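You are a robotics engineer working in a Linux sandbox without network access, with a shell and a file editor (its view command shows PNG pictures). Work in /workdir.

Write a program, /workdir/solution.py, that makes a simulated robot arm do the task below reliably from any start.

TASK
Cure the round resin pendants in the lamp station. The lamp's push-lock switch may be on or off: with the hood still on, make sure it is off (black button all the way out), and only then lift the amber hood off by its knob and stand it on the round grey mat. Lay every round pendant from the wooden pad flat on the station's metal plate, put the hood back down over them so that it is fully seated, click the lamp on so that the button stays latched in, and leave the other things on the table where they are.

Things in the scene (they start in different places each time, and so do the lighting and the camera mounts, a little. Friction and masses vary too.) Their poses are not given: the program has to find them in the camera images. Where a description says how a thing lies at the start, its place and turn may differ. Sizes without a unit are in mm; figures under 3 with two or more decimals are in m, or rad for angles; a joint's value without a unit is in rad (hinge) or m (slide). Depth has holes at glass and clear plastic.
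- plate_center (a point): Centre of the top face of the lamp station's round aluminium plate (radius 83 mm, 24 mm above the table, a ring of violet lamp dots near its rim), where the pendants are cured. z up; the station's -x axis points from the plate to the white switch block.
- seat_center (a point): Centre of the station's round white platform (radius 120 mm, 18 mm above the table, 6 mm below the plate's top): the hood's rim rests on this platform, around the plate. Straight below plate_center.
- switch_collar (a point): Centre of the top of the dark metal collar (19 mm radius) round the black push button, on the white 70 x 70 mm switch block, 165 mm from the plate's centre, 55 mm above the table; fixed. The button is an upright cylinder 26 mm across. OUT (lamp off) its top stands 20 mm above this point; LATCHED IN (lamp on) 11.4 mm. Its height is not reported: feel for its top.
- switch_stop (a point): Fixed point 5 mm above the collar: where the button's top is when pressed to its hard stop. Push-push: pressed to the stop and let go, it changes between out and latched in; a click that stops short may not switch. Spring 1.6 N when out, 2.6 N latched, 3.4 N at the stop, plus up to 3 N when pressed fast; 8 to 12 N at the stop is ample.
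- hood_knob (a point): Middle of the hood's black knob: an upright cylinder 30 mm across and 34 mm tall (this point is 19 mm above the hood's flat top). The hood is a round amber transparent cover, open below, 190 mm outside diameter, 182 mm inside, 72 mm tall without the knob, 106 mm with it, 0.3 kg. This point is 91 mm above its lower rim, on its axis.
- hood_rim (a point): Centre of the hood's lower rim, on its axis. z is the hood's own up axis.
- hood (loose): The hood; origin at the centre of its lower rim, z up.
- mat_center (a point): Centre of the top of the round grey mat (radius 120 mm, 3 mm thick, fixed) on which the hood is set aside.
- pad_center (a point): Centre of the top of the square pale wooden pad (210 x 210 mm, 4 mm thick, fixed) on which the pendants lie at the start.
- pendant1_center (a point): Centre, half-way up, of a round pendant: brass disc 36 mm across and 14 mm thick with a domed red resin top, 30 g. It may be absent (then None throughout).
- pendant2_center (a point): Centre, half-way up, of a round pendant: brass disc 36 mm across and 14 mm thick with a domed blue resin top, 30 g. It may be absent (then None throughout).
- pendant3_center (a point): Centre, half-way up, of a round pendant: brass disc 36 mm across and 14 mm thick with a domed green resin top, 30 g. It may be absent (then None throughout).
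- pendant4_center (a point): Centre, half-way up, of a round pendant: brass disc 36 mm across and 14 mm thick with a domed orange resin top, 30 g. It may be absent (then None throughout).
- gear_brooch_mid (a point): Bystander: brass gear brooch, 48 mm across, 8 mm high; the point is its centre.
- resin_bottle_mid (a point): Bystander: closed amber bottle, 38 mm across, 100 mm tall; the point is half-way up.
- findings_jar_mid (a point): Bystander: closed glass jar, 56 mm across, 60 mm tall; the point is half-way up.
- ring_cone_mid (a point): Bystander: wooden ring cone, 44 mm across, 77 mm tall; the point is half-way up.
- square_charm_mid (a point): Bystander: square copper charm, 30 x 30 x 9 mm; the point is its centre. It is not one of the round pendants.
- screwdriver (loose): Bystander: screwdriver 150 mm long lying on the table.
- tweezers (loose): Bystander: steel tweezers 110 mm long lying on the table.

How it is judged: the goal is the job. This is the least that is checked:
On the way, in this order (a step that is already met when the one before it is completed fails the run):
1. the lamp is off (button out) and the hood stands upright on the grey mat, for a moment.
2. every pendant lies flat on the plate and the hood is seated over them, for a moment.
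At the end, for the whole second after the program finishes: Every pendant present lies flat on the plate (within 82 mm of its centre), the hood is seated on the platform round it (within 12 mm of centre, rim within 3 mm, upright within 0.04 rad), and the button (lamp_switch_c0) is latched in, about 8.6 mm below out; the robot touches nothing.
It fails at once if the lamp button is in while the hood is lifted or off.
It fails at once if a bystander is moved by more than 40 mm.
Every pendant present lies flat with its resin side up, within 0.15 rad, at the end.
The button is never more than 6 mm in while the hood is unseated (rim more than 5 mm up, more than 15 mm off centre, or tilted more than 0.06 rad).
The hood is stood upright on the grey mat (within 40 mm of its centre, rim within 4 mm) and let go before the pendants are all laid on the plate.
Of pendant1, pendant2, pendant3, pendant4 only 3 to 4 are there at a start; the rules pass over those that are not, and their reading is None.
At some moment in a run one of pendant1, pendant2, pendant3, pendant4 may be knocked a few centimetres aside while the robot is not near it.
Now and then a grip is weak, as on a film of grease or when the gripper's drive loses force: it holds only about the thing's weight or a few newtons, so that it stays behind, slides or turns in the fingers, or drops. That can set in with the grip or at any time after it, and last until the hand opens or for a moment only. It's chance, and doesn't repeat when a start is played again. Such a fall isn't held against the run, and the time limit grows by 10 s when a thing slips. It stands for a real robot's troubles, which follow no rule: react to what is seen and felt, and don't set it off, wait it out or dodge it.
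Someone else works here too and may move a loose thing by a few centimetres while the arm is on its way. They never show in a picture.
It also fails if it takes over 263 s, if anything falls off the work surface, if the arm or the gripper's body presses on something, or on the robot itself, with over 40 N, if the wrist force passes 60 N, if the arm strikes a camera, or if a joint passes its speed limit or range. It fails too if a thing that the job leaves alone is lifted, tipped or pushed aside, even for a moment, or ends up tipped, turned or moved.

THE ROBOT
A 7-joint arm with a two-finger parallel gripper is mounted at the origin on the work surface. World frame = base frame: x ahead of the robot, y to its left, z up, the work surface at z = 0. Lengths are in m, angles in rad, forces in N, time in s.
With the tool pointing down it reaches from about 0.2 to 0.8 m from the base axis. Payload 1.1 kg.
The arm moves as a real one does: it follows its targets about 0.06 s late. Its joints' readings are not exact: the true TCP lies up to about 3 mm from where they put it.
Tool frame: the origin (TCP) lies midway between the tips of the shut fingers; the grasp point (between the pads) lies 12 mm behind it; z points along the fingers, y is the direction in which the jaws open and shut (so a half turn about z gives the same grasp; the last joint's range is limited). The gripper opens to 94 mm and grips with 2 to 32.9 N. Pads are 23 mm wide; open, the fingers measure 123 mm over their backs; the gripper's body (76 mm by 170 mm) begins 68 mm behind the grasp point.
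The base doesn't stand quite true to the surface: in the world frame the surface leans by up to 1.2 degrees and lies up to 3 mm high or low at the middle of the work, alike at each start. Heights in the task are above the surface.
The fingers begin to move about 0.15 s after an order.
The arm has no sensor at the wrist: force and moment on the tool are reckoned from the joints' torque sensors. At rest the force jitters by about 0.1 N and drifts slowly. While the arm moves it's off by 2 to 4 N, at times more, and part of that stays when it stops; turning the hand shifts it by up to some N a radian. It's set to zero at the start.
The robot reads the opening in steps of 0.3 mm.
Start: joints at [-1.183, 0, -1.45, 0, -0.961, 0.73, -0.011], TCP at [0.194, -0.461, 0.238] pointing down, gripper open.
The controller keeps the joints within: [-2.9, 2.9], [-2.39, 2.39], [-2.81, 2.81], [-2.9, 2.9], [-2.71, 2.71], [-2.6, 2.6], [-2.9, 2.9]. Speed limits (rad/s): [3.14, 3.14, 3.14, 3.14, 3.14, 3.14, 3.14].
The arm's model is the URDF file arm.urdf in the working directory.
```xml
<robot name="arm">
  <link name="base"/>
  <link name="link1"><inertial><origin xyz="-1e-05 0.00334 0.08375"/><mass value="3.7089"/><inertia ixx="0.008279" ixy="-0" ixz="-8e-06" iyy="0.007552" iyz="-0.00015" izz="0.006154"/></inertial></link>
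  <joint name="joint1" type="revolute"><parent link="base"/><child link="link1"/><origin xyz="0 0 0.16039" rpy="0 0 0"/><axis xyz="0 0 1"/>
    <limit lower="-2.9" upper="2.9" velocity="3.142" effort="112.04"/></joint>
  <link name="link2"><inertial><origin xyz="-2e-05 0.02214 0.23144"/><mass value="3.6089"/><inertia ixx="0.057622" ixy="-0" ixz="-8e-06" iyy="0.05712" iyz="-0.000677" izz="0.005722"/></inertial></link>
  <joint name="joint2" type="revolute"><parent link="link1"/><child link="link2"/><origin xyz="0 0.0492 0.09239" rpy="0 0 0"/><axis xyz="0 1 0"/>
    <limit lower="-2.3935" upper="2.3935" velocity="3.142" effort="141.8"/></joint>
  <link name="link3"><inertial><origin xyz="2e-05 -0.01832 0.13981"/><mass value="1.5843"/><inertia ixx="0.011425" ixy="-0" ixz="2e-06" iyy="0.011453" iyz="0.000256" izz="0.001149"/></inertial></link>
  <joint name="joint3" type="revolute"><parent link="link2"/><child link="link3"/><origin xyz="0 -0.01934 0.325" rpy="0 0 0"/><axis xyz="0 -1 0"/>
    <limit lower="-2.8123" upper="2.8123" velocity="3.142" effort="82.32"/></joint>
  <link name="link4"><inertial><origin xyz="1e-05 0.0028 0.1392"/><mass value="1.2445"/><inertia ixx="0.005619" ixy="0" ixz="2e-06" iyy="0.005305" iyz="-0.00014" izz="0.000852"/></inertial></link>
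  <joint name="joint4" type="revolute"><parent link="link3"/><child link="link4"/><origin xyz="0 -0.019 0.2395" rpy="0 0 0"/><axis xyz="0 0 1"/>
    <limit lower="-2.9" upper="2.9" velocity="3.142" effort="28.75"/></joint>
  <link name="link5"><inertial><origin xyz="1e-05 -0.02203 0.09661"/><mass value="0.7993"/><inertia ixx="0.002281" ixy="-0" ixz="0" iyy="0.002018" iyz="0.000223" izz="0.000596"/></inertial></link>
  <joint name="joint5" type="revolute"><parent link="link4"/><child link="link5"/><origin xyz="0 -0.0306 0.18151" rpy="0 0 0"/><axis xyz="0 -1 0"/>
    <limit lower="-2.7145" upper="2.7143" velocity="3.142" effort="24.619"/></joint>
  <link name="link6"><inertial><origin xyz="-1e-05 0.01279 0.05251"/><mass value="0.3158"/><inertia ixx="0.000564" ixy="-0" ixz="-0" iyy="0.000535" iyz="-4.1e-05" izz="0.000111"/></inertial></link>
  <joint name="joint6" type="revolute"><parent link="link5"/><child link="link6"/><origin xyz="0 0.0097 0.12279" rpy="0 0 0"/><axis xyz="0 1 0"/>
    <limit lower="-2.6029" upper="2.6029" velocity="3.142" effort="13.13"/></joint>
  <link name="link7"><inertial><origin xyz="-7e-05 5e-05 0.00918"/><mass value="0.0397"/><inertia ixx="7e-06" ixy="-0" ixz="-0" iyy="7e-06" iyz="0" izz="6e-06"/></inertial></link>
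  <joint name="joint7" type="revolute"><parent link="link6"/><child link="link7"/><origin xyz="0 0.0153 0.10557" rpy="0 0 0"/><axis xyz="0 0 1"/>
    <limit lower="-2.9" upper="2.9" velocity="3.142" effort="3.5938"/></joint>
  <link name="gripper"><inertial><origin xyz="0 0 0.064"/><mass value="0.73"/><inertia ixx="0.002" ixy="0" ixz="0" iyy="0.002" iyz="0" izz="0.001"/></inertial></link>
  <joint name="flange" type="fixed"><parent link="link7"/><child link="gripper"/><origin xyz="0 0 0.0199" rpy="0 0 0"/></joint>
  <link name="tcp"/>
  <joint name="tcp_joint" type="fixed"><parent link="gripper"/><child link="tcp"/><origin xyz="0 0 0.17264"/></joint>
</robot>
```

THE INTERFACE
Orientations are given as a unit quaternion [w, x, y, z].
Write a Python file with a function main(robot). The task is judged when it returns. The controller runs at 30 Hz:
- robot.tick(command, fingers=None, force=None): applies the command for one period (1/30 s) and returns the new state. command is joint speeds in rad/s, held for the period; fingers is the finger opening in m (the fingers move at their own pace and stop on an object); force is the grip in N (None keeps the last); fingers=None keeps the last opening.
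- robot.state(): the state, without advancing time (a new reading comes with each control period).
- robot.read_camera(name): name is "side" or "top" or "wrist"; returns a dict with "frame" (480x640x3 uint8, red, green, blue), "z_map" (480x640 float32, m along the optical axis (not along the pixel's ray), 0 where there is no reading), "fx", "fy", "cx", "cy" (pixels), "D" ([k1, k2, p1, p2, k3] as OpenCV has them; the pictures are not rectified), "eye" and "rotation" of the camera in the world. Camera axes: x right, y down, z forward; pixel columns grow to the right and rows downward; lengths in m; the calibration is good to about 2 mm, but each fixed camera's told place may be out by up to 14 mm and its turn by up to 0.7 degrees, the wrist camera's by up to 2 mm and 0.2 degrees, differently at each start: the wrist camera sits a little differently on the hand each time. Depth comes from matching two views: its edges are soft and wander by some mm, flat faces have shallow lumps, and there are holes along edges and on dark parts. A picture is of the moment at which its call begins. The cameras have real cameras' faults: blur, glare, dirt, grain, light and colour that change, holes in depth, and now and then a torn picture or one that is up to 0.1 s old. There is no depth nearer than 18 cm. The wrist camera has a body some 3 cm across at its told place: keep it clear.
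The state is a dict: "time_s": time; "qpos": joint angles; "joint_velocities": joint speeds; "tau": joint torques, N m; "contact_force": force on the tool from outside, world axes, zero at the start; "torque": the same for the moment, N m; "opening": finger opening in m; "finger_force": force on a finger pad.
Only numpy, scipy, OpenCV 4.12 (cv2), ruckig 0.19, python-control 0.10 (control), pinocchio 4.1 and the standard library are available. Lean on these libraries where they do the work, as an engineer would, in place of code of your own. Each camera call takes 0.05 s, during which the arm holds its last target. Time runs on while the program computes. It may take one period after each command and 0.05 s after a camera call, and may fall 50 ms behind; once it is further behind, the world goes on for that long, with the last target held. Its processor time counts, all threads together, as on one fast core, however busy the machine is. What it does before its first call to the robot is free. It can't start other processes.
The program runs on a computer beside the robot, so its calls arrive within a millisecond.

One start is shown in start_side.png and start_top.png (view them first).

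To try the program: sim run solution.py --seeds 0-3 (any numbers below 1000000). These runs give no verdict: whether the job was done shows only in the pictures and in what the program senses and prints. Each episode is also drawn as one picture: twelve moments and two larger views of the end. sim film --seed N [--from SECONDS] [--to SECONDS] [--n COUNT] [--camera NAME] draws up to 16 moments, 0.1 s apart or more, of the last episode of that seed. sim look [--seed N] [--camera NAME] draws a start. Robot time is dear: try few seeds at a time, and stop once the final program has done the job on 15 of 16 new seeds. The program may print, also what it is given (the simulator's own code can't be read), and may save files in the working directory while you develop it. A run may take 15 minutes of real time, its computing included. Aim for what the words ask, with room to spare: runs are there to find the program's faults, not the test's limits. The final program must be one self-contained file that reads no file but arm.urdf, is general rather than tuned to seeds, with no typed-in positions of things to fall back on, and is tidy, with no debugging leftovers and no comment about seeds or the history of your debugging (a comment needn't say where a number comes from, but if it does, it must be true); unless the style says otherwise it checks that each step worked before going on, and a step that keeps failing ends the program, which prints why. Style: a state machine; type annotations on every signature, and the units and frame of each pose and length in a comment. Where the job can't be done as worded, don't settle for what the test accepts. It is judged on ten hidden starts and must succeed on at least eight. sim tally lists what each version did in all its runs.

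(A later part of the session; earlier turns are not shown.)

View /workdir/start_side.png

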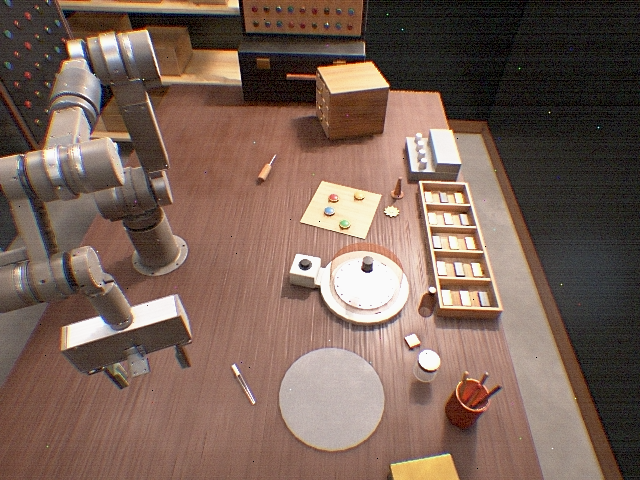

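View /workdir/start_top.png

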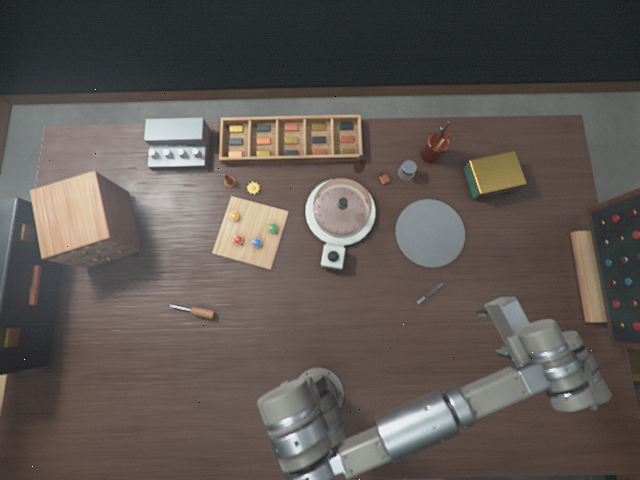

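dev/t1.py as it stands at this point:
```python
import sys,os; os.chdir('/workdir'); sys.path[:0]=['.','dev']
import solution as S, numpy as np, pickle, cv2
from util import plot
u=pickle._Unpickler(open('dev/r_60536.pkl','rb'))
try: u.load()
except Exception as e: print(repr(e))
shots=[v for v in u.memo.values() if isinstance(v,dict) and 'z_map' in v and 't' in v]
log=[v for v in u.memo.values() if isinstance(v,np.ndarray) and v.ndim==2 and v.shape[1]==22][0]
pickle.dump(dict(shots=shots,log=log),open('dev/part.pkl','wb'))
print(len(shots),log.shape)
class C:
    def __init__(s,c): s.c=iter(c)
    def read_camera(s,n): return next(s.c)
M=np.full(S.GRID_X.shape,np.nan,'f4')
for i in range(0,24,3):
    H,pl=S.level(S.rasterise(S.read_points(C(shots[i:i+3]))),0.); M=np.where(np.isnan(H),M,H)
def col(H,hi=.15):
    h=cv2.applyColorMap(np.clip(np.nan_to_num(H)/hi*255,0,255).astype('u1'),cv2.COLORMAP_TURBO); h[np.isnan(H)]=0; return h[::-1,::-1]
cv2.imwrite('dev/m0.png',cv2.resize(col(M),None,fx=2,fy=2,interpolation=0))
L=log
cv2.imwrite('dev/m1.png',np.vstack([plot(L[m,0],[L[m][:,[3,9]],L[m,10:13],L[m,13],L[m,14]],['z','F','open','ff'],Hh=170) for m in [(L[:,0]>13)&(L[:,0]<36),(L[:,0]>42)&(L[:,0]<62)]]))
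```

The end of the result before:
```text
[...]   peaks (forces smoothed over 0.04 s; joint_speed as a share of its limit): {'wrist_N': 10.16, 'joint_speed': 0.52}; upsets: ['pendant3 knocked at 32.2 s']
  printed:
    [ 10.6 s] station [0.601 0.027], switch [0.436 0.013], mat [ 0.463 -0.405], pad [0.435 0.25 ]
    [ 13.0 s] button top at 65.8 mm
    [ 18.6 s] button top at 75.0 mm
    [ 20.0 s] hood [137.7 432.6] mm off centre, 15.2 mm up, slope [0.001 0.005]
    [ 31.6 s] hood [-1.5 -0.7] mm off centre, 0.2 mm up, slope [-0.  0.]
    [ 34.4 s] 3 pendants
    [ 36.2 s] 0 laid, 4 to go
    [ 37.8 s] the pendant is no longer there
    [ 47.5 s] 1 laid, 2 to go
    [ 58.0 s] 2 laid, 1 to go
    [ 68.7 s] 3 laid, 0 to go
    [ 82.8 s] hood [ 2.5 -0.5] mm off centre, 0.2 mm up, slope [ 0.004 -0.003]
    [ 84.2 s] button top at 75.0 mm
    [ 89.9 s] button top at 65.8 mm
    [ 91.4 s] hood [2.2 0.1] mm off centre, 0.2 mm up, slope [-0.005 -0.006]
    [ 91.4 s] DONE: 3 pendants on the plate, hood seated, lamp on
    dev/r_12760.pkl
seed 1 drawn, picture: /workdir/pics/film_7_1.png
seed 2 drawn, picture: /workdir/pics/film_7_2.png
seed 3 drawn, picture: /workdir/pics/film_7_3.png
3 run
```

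```bash
cd /workdir; sim film --seed 2 --from 64.5 --to 69 --n 12 --camera side; python3 - <<'E'
exec(open('dev/rp.py').read())
o=load(12719); o1=load(12840)
cv2.imwrite('dev/m0.png',np.vstack([trace(o,62,72),trace(o,98,104)]))
ts=[s['t'] for s in o['shots'][::3]]; print(np.round(ts,1))
ims=[]
for i,t in enumerate(ts):
    if 60<t<78: ims.append(col(view(o,i)[0])[50:300,250:650])
ims+= [ims[0]*0]*(6-len(ims))
cv2.imwrite('dev/m1.png',np.vstack([np.hstack([col(o['heights']),col(o1['heights'])]),cv2.resize(np.vstack([np.hstack(ims[:3]),np.hstack(ims[3:6])]),(1600,667))]))
L=o['log']; m=(L[:,0]>65.5)&(L[:,0]<68.3)
np.set_printoptions(suppress=True,linewidth=200); print(L[m][::2,[0,1,2,3,4,9,10,11,12,13,14]].round(4))
E
```

View /workdir/dev/m0.png

View /workdir/dev/m1.png

```text
picture: /workdir/pics/part_0_2.png
[  2.3   3.7   5.1   6.4   7.8   9.2  10.6  12.7  14.2  24.5  27.5  29.7
  31.7  40.4  42.6  51.4  53.6  62.4  64.8  71.1  73.4  74.9  84.   85.8
  96.7  98.2 103.9 105.4]
[[65.5167  0.5698 -0.3551  0.0669  0.      0.0805 -0.0763  0.201   0.532   0.0581  0.    ]
 [65.5833  0.5738 -0.3542  0.0534  0.      0.0628 -0.1245  1.7627 -1.9291  0.0581  0.    ]
 [65.65    0.5766 -0.3536  0.0442  0.      0.0494  0.5854  1.4663 -1.366   0.0581  0.    ]
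 [65.7167  0.578  -0.3533  0.0392  0.      0.0411  0.4526  1.0192 -2.4839  0.0581  0.    ]
 [65.7833  0.5785 -0.3532  0.0377  0.      0.0376 -1.0582  1.8671 -1.706   0.0581  0.    ]
 [65.85    0.5785 -0.3532  0.0376  0.      0.0375 -0.8226  0.7732 -0.8092  0.0581  0.    ]
 [65.9167  0.5785 -0.3532  0.0376  0.      0.0376 -0.7306  1.6031 -0.9617  0.0581  0.    ]
 [65.9833  0.5785 -0.3532  0.0376  0.      0.0375  0.2394  2.1889 -1.4299  0.0581  0.    ]
 [66.05    0.5785 -0.3532  0.0376  0.      0.0375  0.3957  2.0809 -1.3088  0.0581  0.    ]
 [66.1167  0.5785 -0.3532  0.0376  0.      0.0375  0.2916  2.2587 -1.0448  0.0581  0.    ]
 [66.1833  0.5785 -0.3532  0.0376  0.      0.0374  0.5127  1.7127 -0.3722  0.0581  0.    ]
 [66.25    0.5785 -0.3532  0.0376  0.      0.037   0.1051  1.3519 -1.439   0.0581  0.    ]
 [66.3167  0.5785 -0.3532  0.0372  0.      0.0367  0.7546  1.6949 -0.6673  0.0581  0.    ]
 [66.3833  0.5785 -0.3532  0.0351  0.      0.0364 -0.0538  1.4388 -0.0825  0.0581  0.    ]
 [66.45    0.5785 -0.3532  0.0325  0.      0.0357 -0.5663  0.5232  0.2836  0.0581  0.    ]
 [66.5167  0.5785 -0.3532  0.0298  0.      0.0347  0.2561  0.6534  0.023   0.0581  0.    ]
 [66.5833  0.5785 -0.3532  0.0271  0.      0.0336 -0.2474  1.2767  0.2373  0.0581  0.    ]
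 [66.65    0.5785 -0.3532  0.0245  0.      0.031   0.4181  1.8784 -1.9359  0.0581  0.    ]
 [66.7167  0.5785 -0.3532  0.0218  0.      0.0275 -0.3493  0.7891  0.0103  0.0581  0.    ]
 [66.7833  0.5785 -0.3532  0.0191  0.      0.0238  0.4887  1.7879 -0.694   0.0581  0.    ]
 [66.85    0.5785 -0.3532  0.0165  0.      0.0203 -1.6233  1.9315  0.3113  0.0581  0.    ]
 [66.9167  0.5785 -0.3532  0.0138  0.      0.0171 -0.7824  1.4718 -0.6013  0.0581  0.    ]
 [66.9833  0.5785 -0.3532  0.0111  0.      0.0141 -0.6685  2.0741  0.1572  0.0581  0.    ]
 [67.05    0.5785 -0.3532  0.0086  0.      0.0113 -0.0726  1.4407 -1.3268  0.0581  0.    ]
 [67.1167  0.5785 -0.3532  0.0076  0.      0.0089 -0.5373  1.782  -0.3793  0.0581  0.    ]
 [67.1833  0.5785 -0.3532  0.0076  0.      0.0079  1.0903  1.2459 -0.5322  0.0581  0.    ]
 [67.25    0.5785 -0.3532  0.0076  0.      0.0079  1.2149  1.4942 -0.2829  0.0581  0.    ]
 [67.3167  0.5785 -0.3532  0.0076  0.      0.0079  1.5267  1.1644 -0.2975  0.0573  0.    ]
 [67.3833  0.5785 -0.3532  0.0076  0.      0.0079  1.5703  1.7793 -0.5363  0.0484  0.    ]
 [67.45    0.5785 -0.3532  0.0076  0.      0.0079  0.9551  1.4833 -0.3342  0.0359  0.5656]
 [67.5167  0.5785 -0.3532  0.0076  0.      0.0079  0.8781  1.2    -0.7142  0.0353 20.    ]
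 [67.5833  0.5785 -0.3532  0.0076  0.      0.0079  0.8515  1.2146 -0.438   0.0353 20.0001]
 [67.65    0.5785 -0.3532  0.0077  0.      0.0079  0.959   1.0776 -0.4567  0.0353 20.    ]
 [67.7167  0.5785 -0.3532  0.009   0.      0.0079  0.8754  1.2464 -0.576   0.0359  2.6027]
 [67.7833  0.5785 -0.3532  0.0134  0.      0.0079  0.9605  1.2881 -0.4311  0.0359  1.0415]
 [67.85    0.5785 -0.3532  0.0198  0.      0.0088  0.4661  1.3782 -1.1163  0.0359  0.9769]
 [67.9167  0.5785 -0.3532  0.0264  0.      0.0136 -0.5886  1.4556 -0.9692  0.0359  0.9685]
 [67.9833  0.5785 -0.3532  0.0329  0.      0.022   0.1223  2.1916 -1.8214  0.0234  0.    ]
 [68.05    0.5785 -0.3532  0.0329  0.      0.0303 -1.0223  0.6176  1.3687  0.006   0.    ]
 [68.1167  0.5785 -0.3532  0.0329  0.      0.0336  0.6839  0.763   0.6609  0.0014  0.    ]
 [68.1833  0.5785 -0.3532  0.0329  0.      0.0335 -0.3425  0.8048 -0.5043  0.0006  0.    ]
 [68.25    0.5785 -0.3532  0.0329  0.      0.0335 -0.2831  0.749  -0.3523  0.0006  0.    ]]
```

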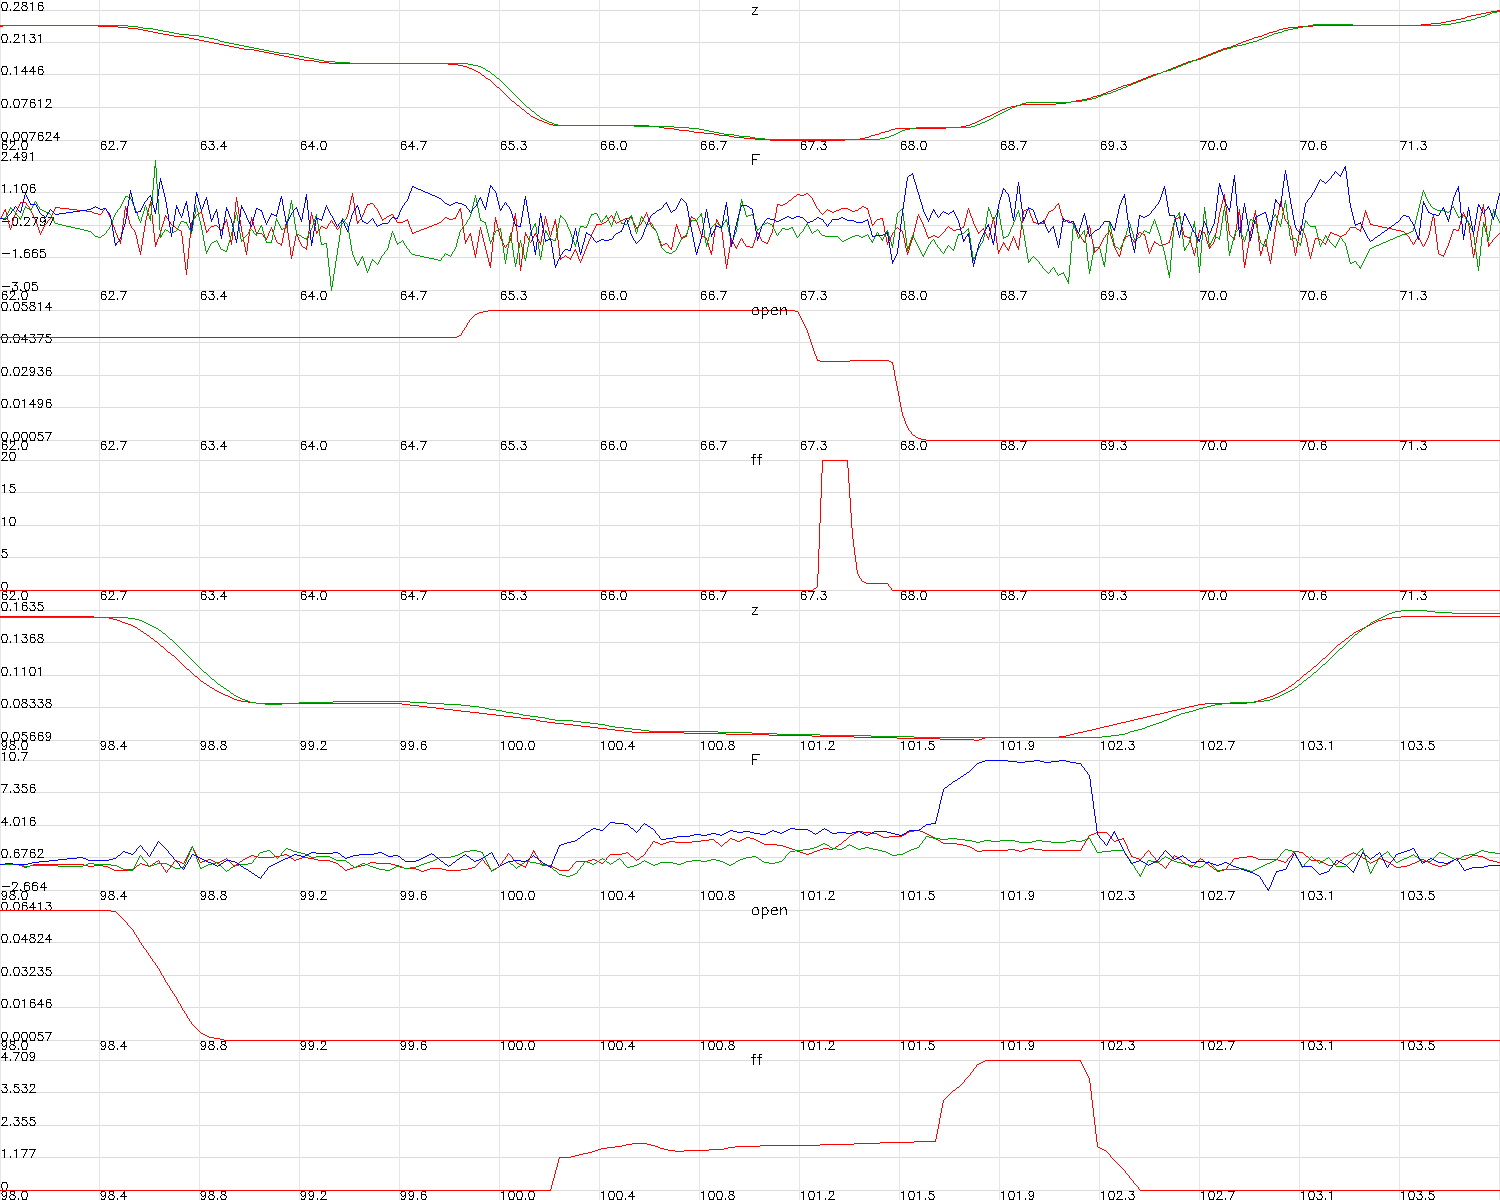

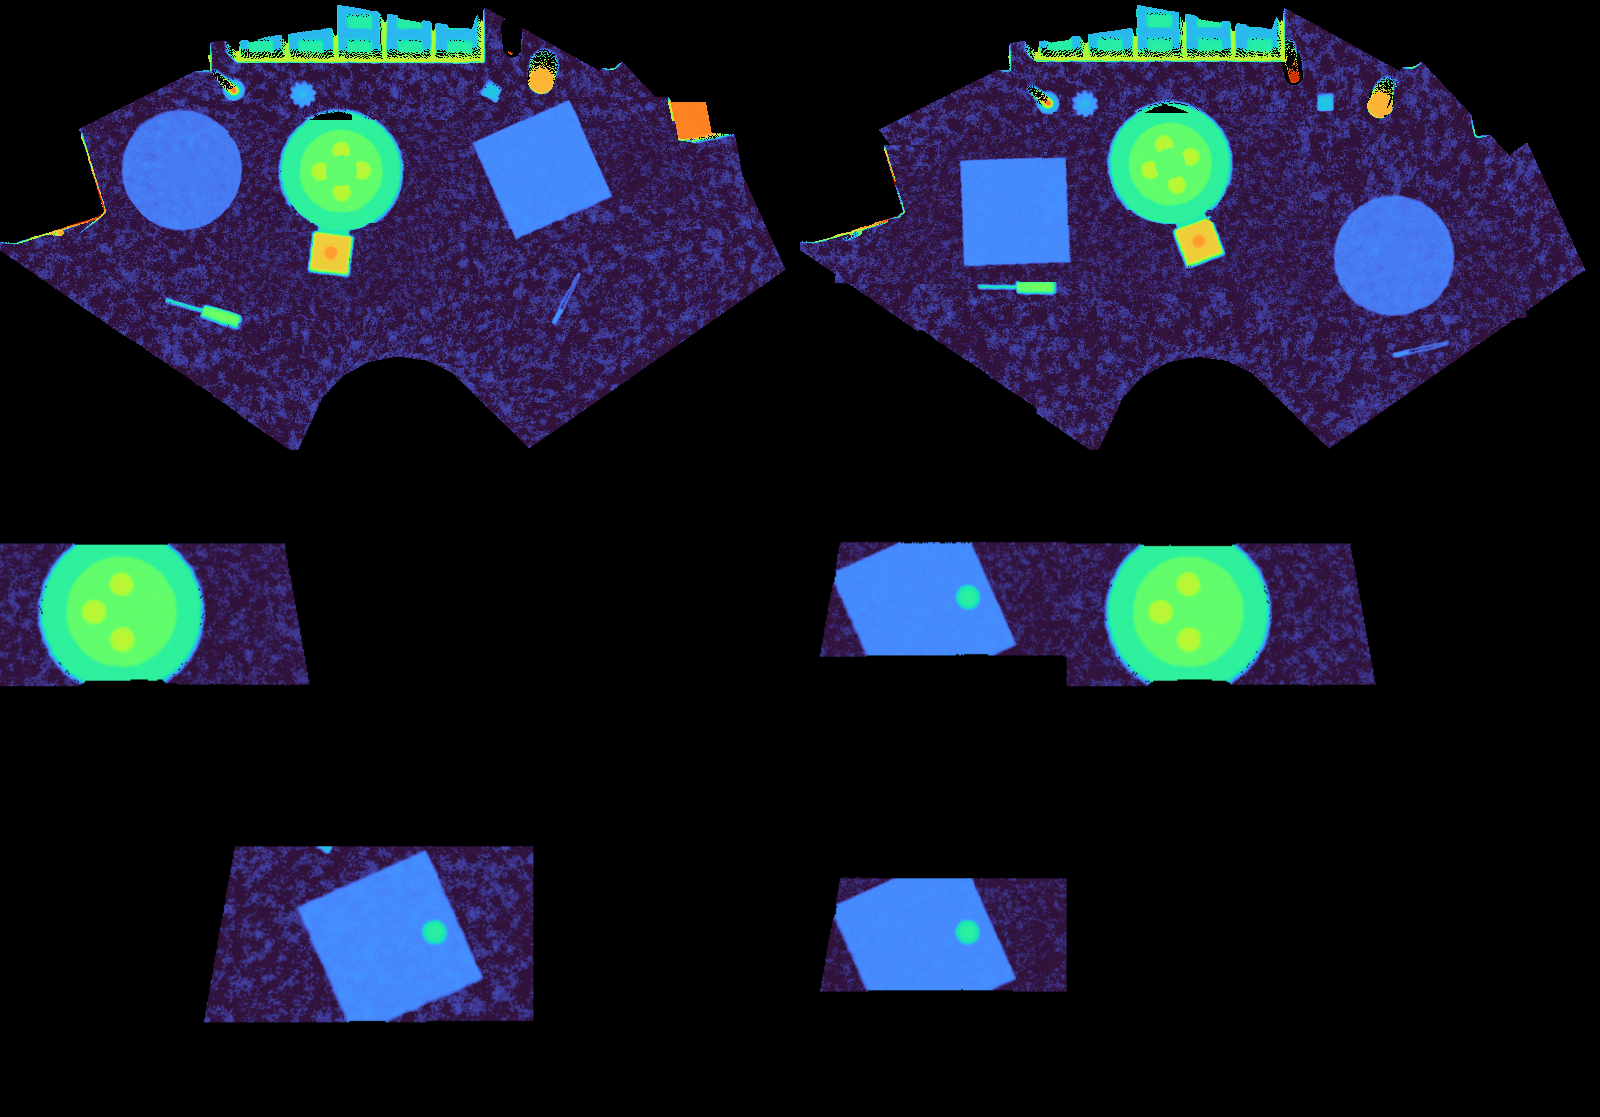

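```bash
cd /workdir; for s in $(seq 0 39); do sim look --seed $s --camera wrist >/dev/null; done; python3 - <<'E'
import cv2,numpy as np
ims=[cv2.imread(f'pics/look_{s}.png') for s in range(40)]
print([(s,int(i[:250,250:].mean())) for s,i in enumerate(ims)])
t=[cv2.putText(cv2.resize(i,(240,180)),str(s),(5,20),0,.7,(0,255,0),2) for s,i in enumerate(ims)]
cv2.imwrite('dev/m0.png',np.vstack([np.hstack(t[k:k+8]) for k in range(0,40,8)]))
E
```

View /workdir/dev/m0.png

```text
[ WARN:0@0.014] global loadsave.cpp:275 findDecoder imread_('pics/look_0.png'): can't open/read file: check file path/integrity
Traceback (most recent call last):
  File "<stdin>", line 3, in <module>
TypeError: 'NoneType' object is not subscriptable
```

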